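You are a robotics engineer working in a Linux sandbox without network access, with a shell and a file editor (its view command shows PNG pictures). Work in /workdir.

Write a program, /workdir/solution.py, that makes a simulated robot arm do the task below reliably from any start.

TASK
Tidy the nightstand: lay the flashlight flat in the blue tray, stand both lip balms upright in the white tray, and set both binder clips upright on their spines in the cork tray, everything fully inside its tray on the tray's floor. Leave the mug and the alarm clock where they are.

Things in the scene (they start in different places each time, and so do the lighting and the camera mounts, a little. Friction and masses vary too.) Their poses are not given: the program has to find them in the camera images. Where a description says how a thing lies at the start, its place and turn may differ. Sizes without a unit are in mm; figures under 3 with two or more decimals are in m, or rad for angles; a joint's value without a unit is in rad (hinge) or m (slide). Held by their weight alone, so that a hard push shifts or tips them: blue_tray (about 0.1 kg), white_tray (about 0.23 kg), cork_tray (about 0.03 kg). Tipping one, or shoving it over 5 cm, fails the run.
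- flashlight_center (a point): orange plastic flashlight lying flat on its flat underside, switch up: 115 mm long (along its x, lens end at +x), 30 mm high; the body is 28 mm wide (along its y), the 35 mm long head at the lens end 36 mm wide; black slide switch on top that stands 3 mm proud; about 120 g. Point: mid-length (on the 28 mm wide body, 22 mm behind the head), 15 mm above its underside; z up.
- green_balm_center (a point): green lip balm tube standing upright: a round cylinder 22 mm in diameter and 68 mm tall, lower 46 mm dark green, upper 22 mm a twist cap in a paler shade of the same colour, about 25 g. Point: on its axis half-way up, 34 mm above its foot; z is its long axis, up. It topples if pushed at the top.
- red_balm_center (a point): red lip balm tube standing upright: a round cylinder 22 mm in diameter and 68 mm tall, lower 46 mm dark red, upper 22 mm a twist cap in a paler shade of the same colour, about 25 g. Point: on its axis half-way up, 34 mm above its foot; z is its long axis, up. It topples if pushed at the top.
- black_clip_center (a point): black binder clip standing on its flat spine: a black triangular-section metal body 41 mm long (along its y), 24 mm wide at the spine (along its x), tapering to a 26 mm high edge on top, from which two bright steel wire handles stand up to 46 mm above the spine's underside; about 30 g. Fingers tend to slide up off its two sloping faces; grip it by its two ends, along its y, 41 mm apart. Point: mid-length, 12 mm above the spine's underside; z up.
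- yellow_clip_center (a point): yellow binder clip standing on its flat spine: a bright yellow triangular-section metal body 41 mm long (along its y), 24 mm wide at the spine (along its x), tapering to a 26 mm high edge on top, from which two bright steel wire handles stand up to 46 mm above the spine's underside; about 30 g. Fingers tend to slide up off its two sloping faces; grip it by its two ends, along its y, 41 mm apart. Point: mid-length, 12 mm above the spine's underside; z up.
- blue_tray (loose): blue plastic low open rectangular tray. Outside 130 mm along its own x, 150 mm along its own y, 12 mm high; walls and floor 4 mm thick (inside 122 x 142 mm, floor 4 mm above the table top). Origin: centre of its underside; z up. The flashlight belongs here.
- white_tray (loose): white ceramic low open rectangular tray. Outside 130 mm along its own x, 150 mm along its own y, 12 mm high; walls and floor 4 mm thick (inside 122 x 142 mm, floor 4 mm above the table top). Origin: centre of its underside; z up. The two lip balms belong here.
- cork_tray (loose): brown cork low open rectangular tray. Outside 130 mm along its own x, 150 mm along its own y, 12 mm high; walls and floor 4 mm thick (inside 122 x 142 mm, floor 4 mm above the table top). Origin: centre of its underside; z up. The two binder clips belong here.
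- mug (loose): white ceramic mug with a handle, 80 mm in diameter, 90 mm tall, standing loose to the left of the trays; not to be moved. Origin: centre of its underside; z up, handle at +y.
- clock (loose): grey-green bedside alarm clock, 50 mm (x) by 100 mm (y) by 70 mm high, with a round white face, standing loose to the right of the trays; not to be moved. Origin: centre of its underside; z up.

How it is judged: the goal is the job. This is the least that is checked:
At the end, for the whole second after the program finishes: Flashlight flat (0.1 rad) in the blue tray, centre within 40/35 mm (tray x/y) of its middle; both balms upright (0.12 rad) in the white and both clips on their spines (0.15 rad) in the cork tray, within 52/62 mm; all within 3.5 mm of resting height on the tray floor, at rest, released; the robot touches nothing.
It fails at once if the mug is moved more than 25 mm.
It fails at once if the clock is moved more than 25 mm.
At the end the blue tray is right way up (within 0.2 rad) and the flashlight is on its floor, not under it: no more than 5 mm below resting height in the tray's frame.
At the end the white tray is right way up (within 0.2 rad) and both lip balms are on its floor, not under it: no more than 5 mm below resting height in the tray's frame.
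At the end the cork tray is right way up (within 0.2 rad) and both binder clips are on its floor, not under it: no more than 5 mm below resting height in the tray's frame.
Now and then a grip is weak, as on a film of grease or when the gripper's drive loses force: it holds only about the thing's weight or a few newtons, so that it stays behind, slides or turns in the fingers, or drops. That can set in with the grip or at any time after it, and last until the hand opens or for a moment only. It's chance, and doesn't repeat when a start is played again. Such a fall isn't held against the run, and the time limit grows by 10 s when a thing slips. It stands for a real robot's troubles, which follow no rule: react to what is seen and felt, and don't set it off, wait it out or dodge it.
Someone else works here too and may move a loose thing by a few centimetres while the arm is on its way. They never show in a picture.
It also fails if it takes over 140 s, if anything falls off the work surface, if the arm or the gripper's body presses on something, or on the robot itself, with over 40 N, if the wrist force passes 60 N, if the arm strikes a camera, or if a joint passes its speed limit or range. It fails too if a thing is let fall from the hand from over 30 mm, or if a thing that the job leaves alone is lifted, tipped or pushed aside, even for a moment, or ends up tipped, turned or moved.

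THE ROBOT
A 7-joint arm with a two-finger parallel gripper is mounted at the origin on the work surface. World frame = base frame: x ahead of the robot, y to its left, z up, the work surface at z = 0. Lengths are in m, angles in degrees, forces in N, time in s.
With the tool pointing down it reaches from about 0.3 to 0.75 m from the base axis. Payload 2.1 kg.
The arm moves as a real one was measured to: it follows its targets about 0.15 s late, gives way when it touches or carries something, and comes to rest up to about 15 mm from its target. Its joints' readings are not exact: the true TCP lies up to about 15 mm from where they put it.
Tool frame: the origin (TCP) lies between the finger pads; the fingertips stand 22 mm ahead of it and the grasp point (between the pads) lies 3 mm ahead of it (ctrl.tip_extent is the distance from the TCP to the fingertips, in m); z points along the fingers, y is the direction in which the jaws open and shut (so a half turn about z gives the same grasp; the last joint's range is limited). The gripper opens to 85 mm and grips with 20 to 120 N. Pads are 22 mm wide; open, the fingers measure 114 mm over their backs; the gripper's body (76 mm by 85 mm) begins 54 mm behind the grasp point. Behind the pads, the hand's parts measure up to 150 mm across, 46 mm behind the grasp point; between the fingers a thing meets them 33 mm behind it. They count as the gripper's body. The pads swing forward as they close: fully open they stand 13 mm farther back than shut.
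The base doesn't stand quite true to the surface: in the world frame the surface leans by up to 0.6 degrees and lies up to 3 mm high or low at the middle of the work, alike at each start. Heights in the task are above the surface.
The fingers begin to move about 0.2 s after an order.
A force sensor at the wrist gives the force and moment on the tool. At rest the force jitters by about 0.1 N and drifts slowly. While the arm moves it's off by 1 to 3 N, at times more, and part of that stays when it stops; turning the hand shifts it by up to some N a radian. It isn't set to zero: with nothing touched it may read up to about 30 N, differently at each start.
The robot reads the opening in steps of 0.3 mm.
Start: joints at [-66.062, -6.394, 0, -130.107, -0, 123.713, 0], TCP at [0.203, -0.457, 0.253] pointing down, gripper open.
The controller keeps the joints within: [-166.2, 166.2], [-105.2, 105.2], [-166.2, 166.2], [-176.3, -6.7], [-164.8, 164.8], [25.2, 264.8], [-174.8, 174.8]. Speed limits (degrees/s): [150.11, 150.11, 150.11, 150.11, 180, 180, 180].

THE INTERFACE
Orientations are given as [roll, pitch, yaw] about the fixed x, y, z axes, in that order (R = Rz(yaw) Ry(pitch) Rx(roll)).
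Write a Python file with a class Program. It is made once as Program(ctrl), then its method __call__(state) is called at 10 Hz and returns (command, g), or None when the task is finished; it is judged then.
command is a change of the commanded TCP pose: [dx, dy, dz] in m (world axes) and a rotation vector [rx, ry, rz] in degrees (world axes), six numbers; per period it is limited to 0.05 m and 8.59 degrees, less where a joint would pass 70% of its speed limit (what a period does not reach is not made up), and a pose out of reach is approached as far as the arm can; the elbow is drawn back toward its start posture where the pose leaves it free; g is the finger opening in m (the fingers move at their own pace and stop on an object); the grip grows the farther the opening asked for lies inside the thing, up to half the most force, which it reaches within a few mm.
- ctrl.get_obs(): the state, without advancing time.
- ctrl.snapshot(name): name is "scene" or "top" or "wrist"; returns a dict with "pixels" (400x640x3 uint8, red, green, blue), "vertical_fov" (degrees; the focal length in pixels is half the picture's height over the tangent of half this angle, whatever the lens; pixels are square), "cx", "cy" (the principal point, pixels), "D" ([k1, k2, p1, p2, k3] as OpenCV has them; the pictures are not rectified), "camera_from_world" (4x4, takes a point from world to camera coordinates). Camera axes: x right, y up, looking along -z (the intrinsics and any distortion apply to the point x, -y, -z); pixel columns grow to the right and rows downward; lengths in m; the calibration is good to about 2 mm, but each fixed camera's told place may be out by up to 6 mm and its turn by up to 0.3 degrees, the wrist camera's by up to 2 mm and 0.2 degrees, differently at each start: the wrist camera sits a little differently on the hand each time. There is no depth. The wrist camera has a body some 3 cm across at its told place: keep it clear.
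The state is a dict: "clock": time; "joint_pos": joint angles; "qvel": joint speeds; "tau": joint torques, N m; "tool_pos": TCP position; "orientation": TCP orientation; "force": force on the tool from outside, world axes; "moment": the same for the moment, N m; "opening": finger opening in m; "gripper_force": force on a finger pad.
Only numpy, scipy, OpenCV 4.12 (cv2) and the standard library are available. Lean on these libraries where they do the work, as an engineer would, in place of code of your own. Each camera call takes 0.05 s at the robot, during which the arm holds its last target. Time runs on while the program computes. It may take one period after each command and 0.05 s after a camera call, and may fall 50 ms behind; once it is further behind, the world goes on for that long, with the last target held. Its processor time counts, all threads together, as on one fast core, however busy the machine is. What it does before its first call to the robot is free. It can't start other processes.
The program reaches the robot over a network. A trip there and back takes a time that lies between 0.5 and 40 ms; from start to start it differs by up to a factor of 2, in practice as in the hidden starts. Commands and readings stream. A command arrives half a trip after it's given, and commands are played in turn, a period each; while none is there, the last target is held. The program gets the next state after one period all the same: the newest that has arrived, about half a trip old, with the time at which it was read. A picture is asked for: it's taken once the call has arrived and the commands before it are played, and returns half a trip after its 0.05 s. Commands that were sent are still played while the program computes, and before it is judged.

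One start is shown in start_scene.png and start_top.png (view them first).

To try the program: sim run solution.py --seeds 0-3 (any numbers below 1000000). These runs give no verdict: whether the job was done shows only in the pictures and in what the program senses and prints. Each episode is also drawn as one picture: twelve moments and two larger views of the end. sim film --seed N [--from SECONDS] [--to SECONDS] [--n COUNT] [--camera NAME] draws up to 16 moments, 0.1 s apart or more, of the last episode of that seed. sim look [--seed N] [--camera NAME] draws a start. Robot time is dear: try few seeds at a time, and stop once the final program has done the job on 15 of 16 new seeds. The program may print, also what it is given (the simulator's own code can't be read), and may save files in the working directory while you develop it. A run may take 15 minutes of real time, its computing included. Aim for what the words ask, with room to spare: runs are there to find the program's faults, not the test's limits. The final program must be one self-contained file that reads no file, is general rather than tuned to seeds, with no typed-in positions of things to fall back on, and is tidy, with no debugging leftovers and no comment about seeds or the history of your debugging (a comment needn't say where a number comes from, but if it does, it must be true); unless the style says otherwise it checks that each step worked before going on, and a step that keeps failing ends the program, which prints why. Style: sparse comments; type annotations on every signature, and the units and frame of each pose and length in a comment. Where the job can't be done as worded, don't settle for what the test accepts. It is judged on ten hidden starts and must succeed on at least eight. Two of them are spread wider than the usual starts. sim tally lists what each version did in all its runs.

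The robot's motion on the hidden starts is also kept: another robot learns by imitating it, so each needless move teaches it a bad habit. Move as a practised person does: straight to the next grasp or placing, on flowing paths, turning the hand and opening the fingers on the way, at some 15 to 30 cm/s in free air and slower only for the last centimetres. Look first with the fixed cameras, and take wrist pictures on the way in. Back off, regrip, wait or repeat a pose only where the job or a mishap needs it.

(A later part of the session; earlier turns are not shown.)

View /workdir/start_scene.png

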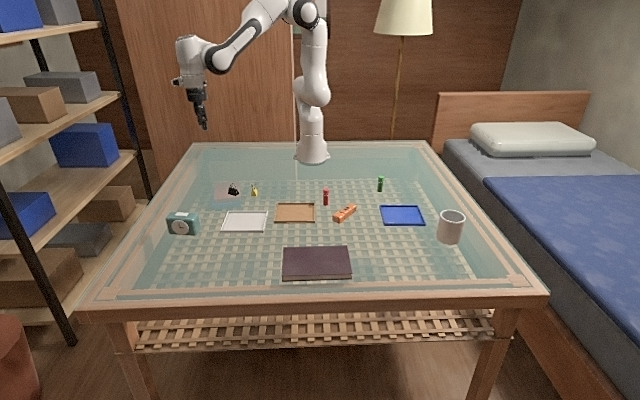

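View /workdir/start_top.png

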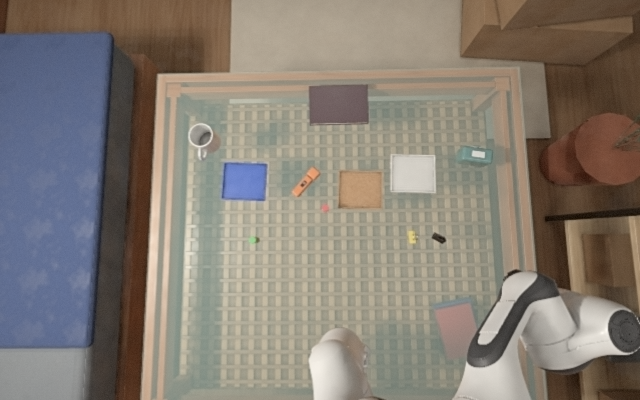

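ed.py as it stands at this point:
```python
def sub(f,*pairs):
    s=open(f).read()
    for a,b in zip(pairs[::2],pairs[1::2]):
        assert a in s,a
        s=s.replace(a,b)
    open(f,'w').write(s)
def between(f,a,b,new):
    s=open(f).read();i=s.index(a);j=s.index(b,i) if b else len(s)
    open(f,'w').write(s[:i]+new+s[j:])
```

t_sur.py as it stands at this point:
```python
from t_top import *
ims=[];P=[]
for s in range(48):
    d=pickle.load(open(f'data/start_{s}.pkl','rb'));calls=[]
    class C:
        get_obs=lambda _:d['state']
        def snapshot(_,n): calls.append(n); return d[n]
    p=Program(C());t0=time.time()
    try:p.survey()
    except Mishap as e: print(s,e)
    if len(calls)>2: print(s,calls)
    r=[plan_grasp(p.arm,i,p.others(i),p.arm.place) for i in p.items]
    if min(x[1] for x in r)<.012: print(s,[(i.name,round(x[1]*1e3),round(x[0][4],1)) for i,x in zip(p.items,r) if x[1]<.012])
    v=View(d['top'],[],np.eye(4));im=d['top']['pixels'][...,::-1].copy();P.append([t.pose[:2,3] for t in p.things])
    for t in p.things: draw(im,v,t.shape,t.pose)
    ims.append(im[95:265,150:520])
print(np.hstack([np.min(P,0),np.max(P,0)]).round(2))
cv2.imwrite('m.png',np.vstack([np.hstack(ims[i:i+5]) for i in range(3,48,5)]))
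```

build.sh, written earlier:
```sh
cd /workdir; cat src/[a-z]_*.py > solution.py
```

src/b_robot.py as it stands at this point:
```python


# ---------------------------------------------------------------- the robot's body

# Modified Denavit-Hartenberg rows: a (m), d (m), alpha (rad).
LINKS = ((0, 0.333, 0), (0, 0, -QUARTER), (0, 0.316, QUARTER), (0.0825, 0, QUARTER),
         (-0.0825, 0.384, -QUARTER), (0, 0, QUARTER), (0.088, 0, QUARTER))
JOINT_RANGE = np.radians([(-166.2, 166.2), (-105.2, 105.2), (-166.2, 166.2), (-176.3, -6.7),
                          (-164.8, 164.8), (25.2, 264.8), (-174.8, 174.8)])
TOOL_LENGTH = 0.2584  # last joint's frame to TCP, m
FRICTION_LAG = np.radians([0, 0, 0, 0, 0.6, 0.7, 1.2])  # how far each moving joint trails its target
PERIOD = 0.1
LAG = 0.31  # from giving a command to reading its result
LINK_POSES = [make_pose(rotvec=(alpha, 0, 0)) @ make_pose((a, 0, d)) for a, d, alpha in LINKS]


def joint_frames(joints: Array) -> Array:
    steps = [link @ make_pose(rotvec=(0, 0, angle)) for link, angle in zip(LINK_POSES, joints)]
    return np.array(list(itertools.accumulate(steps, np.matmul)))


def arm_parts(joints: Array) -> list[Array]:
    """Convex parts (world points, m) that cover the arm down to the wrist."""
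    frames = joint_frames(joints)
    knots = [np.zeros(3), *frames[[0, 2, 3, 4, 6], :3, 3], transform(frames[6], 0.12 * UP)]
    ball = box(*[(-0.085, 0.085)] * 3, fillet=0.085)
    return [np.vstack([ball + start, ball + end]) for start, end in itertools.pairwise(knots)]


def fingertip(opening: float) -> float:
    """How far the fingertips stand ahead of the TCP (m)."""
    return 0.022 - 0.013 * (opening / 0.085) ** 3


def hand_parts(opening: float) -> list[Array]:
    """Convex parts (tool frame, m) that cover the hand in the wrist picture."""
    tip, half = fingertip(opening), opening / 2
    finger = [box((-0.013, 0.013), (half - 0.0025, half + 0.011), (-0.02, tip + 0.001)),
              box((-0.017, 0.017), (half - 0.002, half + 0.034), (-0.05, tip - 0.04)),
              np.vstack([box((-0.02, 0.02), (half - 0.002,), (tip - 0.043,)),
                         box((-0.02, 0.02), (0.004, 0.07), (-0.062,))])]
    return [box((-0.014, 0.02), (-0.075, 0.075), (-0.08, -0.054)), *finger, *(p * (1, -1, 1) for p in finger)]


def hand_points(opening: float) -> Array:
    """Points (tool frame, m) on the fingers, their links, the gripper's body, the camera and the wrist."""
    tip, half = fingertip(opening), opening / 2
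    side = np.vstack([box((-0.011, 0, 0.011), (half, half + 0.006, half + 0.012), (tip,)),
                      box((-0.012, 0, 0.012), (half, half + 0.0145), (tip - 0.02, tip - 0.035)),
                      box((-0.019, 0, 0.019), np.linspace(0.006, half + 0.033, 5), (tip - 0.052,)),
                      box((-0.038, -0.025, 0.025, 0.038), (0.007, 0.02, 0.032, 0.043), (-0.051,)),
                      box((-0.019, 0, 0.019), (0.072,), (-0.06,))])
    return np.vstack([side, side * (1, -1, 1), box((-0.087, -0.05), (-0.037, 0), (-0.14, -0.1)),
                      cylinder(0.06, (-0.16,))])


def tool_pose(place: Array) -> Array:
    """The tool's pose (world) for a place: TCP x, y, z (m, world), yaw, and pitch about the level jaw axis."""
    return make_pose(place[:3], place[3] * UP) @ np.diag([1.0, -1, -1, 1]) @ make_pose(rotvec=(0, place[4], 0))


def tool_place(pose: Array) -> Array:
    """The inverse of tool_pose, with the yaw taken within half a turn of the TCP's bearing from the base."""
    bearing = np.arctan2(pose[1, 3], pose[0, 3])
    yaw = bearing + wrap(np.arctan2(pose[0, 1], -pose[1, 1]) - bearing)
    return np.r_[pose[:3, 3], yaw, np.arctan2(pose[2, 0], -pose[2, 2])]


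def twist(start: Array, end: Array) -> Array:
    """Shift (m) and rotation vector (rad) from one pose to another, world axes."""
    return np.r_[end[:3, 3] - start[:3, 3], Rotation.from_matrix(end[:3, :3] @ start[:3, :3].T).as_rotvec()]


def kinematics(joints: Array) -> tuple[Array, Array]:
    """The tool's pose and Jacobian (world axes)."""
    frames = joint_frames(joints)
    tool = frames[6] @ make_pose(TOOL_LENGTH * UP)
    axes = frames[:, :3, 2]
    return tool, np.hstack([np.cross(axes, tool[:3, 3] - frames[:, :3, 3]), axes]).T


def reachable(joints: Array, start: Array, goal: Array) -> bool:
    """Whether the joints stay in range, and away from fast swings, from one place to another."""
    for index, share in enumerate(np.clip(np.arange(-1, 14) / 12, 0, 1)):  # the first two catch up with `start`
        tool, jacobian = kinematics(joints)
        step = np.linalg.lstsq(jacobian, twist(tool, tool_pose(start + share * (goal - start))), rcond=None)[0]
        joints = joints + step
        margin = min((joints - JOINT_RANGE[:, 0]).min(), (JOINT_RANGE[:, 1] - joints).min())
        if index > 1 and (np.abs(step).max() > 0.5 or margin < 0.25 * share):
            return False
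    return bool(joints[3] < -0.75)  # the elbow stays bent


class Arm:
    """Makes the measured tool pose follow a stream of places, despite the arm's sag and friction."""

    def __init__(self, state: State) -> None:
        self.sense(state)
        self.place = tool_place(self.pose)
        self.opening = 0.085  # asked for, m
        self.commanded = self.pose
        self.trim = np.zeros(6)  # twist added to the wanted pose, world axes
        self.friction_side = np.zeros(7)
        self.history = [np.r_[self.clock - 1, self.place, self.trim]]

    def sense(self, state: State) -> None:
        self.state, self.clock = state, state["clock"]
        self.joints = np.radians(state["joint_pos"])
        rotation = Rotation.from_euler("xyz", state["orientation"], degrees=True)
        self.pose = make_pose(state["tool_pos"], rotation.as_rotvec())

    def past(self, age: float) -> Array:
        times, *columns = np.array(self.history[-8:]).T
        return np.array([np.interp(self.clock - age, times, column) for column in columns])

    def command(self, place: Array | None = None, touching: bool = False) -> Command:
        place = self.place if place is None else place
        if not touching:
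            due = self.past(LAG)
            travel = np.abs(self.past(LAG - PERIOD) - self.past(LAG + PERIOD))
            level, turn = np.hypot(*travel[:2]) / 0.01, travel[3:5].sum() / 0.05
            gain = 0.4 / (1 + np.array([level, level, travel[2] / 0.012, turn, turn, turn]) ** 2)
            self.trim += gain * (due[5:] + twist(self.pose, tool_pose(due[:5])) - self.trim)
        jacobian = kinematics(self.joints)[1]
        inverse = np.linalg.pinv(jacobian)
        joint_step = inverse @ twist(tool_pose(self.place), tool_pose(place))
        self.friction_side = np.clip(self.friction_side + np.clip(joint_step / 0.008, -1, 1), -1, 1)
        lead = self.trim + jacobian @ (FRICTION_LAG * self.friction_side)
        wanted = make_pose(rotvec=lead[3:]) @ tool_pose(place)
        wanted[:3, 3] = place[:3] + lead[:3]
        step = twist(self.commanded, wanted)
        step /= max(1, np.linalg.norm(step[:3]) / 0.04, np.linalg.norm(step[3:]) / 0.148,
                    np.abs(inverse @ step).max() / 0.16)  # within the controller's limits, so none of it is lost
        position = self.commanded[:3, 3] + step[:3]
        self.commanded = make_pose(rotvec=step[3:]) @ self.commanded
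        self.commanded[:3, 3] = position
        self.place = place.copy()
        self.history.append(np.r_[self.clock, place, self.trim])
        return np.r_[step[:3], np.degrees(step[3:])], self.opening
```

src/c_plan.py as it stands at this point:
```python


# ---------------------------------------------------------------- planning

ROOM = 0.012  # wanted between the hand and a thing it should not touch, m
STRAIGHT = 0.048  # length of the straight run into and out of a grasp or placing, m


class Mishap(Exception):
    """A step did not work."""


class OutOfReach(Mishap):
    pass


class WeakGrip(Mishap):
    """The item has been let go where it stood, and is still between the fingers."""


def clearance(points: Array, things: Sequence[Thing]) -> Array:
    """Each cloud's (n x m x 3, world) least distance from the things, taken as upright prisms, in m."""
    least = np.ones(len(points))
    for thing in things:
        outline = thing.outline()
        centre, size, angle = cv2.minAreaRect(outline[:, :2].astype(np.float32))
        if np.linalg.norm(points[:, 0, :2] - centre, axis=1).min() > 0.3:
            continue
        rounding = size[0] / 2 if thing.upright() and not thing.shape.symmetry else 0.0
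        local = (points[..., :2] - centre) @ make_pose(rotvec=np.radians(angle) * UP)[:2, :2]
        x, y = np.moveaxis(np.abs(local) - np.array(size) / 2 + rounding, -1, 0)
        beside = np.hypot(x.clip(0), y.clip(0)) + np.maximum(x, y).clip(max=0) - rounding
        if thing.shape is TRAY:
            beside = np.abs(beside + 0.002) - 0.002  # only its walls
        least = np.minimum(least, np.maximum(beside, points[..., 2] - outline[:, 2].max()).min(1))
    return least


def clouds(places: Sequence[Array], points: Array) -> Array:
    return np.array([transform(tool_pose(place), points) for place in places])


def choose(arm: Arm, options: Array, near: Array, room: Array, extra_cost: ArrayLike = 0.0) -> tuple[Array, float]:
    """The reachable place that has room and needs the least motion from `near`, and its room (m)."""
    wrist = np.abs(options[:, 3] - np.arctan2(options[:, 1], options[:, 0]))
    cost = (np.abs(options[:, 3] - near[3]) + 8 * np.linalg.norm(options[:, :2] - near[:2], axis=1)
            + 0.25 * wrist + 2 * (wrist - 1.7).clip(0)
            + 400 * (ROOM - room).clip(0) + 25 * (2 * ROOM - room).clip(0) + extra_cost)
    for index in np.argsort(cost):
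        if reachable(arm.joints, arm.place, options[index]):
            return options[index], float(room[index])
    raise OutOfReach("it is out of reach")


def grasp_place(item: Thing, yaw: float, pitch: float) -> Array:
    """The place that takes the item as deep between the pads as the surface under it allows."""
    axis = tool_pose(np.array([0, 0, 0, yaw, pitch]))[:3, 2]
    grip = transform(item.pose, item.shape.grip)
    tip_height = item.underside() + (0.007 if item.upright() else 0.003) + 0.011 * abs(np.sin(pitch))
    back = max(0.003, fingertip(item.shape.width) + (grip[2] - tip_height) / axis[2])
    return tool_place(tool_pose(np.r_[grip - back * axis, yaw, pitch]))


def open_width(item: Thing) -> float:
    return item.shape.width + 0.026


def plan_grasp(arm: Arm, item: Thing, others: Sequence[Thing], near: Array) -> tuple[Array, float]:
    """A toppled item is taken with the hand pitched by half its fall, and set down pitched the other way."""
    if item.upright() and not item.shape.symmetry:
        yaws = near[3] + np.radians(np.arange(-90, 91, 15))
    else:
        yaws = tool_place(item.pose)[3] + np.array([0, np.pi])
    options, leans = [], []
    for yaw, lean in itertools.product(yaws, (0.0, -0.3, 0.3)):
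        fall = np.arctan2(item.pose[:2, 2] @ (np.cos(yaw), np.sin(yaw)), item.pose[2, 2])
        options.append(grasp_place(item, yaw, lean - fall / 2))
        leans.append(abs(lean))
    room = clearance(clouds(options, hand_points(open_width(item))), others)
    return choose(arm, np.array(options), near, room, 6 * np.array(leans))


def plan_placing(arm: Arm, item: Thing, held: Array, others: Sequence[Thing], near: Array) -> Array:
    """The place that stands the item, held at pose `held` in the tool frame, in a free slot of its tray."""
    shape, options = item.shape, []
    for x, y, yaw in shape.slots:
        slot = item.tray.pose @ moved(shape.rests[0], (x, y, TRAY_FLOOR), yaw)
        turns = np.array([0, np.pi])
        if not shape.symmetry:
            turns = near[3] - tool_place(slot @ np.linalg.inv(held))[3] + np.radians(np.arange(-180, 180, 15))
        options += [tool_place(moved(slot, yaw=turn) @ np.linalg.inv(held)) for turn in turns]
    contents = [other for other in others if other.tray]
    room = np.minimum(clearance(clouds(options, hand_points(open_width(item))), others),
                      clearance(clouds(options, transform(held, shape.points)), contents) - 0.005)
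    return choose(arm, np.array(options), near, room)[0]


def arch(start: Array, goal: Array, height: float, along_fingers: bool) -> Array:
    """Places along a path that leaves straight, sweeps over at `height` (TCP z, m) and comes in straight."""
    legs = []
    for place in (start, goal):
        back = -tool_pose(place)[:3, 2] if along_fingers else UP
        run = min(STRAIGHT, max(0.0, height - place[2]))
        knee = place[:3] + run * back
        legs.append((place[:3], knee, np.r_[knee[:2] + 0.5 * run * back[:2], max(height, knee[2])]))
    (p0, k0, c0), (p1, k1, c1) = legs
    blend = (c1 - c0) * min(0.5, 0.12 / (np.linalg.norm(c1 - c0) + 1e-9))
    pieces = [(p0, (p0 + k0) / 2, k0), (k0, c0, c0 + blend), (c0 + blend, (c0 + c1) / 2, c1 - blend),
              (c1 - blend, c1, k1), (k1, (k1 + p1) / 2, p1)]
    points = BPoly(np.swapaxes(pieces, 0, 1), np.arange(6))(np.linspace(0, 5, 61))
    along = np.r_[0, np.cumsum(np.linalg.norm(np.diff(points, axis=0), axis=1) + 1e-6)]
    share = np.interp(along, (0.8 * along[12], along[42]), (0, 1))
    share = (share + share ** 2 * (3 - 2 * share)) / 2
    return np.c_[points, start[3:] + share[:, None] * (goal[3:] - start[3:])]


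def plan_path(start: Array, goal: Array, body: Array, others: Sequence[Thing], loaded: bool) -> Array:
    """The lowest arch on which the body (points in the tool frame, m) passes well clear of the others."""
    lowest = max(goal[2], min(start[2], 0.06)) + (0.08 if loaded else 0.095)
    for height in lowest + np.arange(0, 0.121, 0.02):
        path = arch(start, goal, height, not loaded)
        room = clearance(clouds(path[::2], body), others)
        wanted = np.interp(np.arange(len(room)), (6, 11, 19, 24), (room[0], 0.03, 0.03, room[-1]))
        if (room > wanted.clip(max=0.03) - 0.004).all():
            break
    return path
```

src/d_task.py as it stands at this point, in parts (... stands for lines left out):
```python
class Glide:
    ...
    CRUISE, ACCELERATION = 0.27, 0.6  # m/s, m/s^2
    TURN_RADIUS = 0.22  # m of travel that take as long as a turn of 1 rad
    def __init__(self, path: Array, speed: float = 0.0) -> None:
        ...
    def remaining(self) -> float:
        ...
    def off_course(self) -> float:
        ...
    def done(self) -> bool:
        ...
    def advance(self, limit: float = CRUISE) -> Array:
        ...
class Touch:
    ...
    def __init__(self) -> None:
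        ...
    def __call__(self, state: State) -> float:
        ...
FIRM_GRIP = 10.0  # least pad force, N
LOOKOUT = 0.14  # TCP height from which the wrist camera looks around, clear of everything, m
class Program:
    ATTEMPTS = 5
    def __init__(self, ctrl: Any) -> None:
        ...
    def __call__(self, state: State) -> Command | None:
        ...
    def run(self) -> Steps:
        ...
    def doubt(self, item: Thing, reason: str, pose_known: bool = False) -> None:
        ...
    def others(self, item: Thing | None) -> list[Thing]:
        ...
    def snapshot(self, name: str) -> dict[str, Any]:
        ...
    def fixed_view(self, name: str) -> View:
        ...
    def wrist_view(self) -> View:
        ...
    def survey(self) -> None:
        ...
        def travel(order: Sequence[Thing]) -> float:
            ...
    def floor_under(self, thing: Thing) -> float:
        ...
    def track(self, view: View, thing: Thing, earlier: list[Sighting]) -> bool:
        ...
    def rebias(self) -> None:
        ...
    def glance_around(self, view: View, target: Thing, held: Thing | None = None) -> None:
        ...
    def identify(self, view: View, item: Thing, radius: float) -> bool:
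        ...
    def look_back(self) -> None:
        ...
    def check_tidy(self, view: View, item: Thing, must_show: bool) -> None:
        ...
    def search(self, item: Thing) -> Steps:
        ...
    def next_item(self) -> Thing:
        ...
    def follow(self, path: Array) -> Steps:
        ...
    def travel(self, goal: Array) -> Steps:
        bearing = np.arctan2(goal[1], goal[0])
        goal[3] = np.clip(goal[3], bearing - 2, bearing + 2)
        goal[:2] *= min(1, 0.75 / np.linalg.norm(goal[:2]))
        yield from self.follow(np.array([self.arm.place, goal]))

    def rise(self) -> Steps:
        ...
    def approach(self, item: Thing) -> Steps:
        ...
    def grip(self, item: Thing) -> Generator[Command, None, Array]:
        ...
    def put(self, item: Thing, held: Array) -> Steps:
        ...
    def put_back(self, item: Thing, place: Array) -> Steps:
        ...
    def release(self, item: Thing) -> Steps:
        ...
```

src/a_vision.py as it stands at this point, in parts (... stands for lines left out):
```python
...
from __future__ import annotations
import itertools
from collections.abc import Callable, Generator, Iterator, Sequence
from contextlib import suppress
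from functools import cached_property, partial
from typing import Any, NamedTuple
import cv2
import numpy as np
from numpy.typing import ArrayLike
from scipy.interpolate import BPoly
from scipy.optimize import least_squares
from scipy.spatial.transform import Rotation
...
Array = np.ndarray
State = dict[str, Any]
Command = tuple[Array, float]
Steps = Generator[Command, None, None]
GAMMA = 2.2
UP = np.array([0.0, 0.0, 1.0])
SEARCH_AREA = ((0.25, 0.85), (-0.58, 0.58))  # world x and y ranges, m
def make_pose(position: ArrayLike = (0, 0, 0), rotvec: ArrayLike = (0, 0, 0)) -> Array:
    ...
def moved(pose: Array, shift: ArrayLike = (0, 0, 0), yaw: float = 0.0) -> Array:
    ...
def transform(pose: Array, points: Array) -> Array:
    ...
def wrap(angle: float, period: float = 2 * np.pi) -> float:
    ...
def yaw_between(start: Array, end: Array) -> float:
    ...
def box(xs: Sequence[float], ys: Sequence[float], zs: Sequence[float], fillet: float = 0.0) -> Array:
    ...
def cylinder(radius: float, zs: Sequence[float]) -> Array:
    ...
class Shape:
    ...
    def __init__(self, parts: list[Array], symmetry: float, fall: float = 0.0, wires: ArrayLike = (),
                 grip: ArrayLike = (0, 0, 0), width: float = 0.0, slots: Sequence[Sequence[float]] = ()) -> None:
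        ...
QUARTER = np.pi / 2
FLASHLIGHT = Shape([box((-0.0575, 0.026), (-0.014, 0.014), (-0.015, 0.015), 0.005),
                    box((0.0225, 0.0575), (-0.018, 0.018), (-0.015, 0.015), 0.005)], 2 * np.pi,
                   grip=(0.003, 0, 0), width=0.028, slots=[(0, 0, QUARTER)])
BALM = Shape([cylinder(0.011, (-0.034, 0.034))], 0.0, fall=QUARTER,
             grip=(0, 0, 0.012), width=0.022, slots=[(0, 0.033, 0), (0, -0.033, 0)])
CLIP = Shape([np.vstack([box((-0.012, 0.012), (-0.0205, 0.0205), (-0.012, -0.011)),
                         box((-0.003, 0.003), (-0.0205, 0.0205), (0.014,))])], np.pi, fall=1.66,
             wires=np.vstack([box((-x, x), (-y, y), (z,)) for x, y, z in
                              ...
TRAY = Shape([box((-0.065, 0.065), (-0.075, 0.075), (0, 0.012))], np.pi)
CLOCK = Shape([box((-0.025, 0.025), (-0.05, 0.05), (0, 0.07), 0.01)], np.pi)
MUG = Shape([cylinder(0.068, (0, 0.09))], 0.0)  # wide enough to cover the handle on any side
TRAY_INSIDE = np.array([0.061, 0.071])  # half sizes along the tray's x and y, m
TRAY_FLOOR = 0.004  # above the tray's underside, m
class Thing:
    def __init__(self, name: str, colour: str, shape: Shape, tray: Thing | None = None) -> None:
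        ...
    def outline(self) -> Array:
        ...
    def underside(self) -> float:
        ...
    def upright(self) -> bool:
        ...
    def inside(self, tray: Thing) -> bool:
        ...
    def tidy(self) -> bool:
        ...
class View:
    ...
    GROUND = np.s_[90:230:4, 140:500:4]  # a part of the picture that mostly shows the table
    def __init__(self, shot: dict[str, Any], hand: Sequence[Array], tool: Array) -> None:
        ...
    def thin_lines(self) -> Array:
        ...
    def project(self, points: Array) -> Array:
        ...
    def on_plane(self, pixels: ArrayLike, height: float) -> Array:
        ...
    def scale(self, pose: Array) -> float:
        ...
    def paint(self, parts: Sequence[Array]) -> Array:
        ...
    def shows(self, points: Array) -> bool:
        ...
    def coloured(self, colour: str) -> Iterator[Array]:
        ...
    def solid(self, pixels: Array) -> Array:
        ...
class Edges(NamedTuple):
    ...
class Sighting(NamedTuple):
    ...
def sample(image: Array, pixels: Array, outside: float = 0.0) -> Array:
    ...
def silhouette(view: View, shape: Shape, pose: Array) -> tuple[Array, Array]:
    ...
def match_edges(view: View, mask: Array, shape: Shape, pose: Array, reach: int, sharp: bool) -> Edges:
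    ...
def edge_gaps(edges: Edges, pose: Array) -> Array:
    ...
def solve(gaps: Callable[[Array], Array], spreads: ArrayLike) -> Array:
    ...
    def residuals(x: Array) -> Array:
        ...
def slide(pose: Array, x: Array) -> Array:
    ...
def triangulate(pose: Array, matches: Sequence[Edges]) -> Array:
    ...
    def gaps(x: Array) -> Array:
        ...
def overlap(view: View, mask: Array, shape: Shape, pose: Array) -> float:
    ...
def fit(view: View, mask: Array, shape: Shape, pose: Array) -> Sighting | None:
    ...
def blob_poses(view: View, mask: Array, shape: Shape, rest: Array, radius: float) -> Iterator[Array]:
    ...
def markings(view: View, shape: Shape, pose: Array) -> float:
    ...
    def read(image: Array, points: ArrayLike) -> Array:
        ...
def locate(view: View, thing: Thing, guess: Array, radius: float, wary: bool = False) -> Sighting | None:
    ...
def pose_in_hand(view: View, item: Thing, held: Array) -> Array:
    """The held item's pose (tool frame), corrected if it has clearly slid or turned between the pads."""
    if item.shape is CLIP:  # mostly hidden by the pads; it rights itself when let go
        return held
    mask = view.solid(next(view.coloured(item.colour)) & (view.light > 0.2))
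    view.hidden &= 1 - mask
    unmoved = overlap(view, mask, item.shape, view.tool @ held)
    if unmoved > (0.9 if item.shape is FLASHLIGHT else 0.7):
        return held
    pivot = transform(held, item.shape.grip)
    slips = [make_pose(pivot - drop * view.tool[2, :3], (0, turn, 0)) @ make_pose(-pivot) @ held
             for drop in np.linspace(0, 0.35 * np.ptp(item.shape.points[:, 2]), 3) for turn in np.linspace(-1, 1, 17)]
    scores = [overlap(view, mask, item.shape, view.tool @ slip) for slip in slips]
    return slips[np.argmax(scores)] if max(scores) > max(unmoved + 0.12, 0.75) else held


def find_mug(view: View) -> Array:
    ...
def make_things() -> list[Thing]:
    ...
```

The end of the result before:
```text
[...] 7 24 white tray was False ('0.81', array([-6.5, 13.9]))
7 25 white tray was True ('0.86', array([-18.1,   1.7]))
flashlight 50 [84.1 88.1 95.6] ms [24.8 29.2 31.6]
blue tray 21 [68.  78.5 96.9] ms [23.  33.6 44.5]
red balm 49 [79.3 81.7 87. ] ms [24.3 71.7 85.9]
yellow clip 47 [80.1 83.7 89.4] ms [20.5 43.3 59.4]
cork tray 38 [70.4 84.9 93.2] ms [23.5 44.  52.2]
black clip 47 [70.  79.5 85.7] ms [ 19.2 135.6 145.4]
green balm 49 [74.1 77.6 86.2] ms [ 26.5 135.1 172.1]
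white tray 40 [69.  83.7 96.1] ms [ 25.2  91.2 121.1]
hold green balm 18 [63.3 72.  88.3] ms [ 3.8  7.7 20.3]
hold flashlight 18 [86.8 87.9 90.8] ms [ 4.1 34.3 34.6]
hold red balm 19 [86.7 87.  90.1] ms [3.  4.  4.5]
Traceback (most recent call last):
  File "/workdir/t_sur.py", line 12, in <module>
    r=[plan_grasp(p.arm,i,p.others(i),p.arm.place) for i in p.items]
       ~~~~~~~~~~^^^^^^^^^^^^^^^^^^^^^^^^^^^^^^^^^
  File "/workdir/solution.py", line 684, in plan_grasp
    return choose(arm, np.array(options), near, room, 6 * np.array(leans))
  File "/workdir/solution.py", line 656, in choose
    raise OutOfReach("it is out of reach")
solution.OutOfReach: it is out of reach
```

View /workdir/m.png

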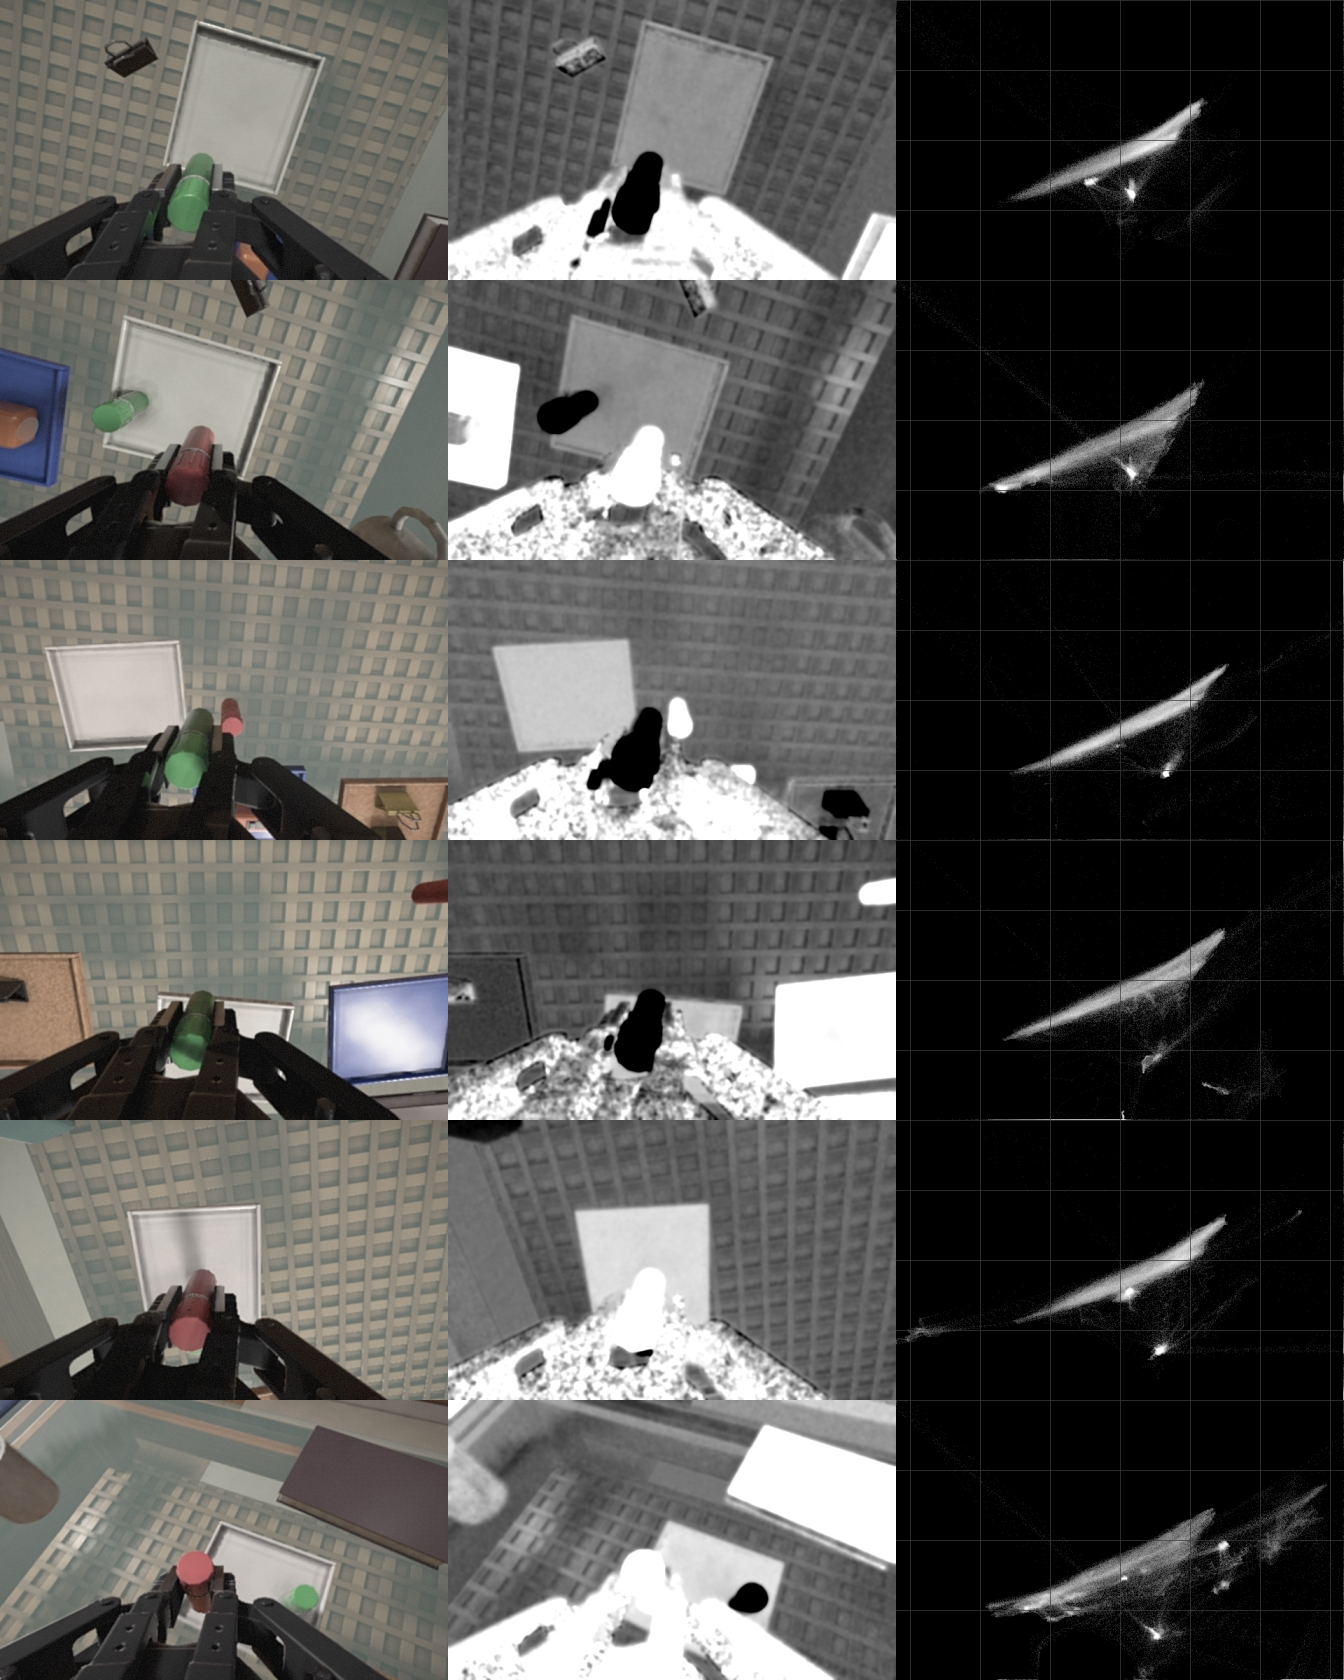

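```bash
cd /workdir; python3 - <<'E'
from ed import *
sub('src/b_robot.py','''def reachable(''','''def off_base(path: Array) -> Array:
    """The path of places, bowed outward where it would pass too near the base."""
    radius = np.linalg.norm(path[:, :2], axis=1, keepdims=True)
    return np.c_[path[:, :2] * np.maximum(1, min(0.36, radius[[0, -1]].min()) / radius), path[:, 2:]]


def reachable(''','''    for index, share in enumerate(np.clip(np.arange(-1, 14) / 12, 0, 1)):  # the first two catch up with `start`
''','''    shares = np.clip(np.arange(-1, 14) / 12, 0, 1)  # the first two steps catch up with `start`
    for share, place in zip(shares, off_base(start + shares[:, None] * (goal - start))):
''','tool_pose(start + share * (goal - start))','tool_pose(place)','if index > 1 and (np.abs(step).max() > 0.5 or margin < 0.25 * share)','if share and (np.abs(step[:6]).max() > 0.5 or margin < 0.2 * share)')
sub('src/c_plan.py','return np.c_[points, start[3:] + share[:, None] * (goal[3:] - start[3:])]','return off_base(np.c_[points, start[3:] + share[:, None] * (goal[3:] - start[3:])])')
sub('src/d_task.py','self.follow(np.array([self.arm.place, goal]))','self.follow(off_base(np.linspace(self.arm.place, goal, 12)))')
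sub('src/a_vision.py','(0.9 if item.shape is FLASHLIGHT else 0.7)','0.8')
E
sh build.sh; wc -l src/*.py; python3 t_sur.py
```

View /workdir/m.png

```text
  465 src/a_vision.py
  146 src/b_robot.py
  126 src/c_plan.py
  426 src/d_task.py
 1163 total
2 [('black clip', 7, np.float64(0.0))]
7 [('black clip', 11, np.float64(-0.3))]
9 [('black clip', 9, np.float64(0.0))]
13 [('yellow clip', 12, np.float64(0.0))]
14 [('flashlight', 10, np.float64(0.0))]
18 [('yellow clip', 8, np.float64(0.0))]
19 [('flashlight', 9, np.float64(0.0)), ('yellow clip', 11, np.float64(-0.3))]
23 [('black clip', 11, np.float64(0.0))]
25 [('flashlight', 8, np.float64(-0.3))]
27 [('black clip', 1, np.float64(0.3))]
28 [('black clip', 2, np.float64(0.3))]
31 [('black clip', 11, np.float64(0.0))]
41 [('yellow clip', 10, np.float64(-0.3))]
44 [('flashlight', -2, np.float64(0.0)), ('black clip', 6, np.float64(0.0))]
45 ['wrist', 'top', 'scene']
45 [('yellow clip', 12, np.float64(-0.3))]
[[ 0.51 -0.34  0.7   0.35]
 [ 0.48 -0.35  0.71  0.36]
 [ 0.49 -0.36  0.69  0.37]
 [ 0.34 -0.57  0.75  0.35]
 [ 0.56  0.4   0.71  0.52]
 [ 0.34 -0.42  0.57  0.41]
 [ 0.36 -0.39  0.56  0.43]
 [ 0.36 -0.43  0.56  0.39]
 [ 0.32 -0.43  0.57  0.4 ]
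 [ 0.33 -0.36  0.55  0.36]]
```

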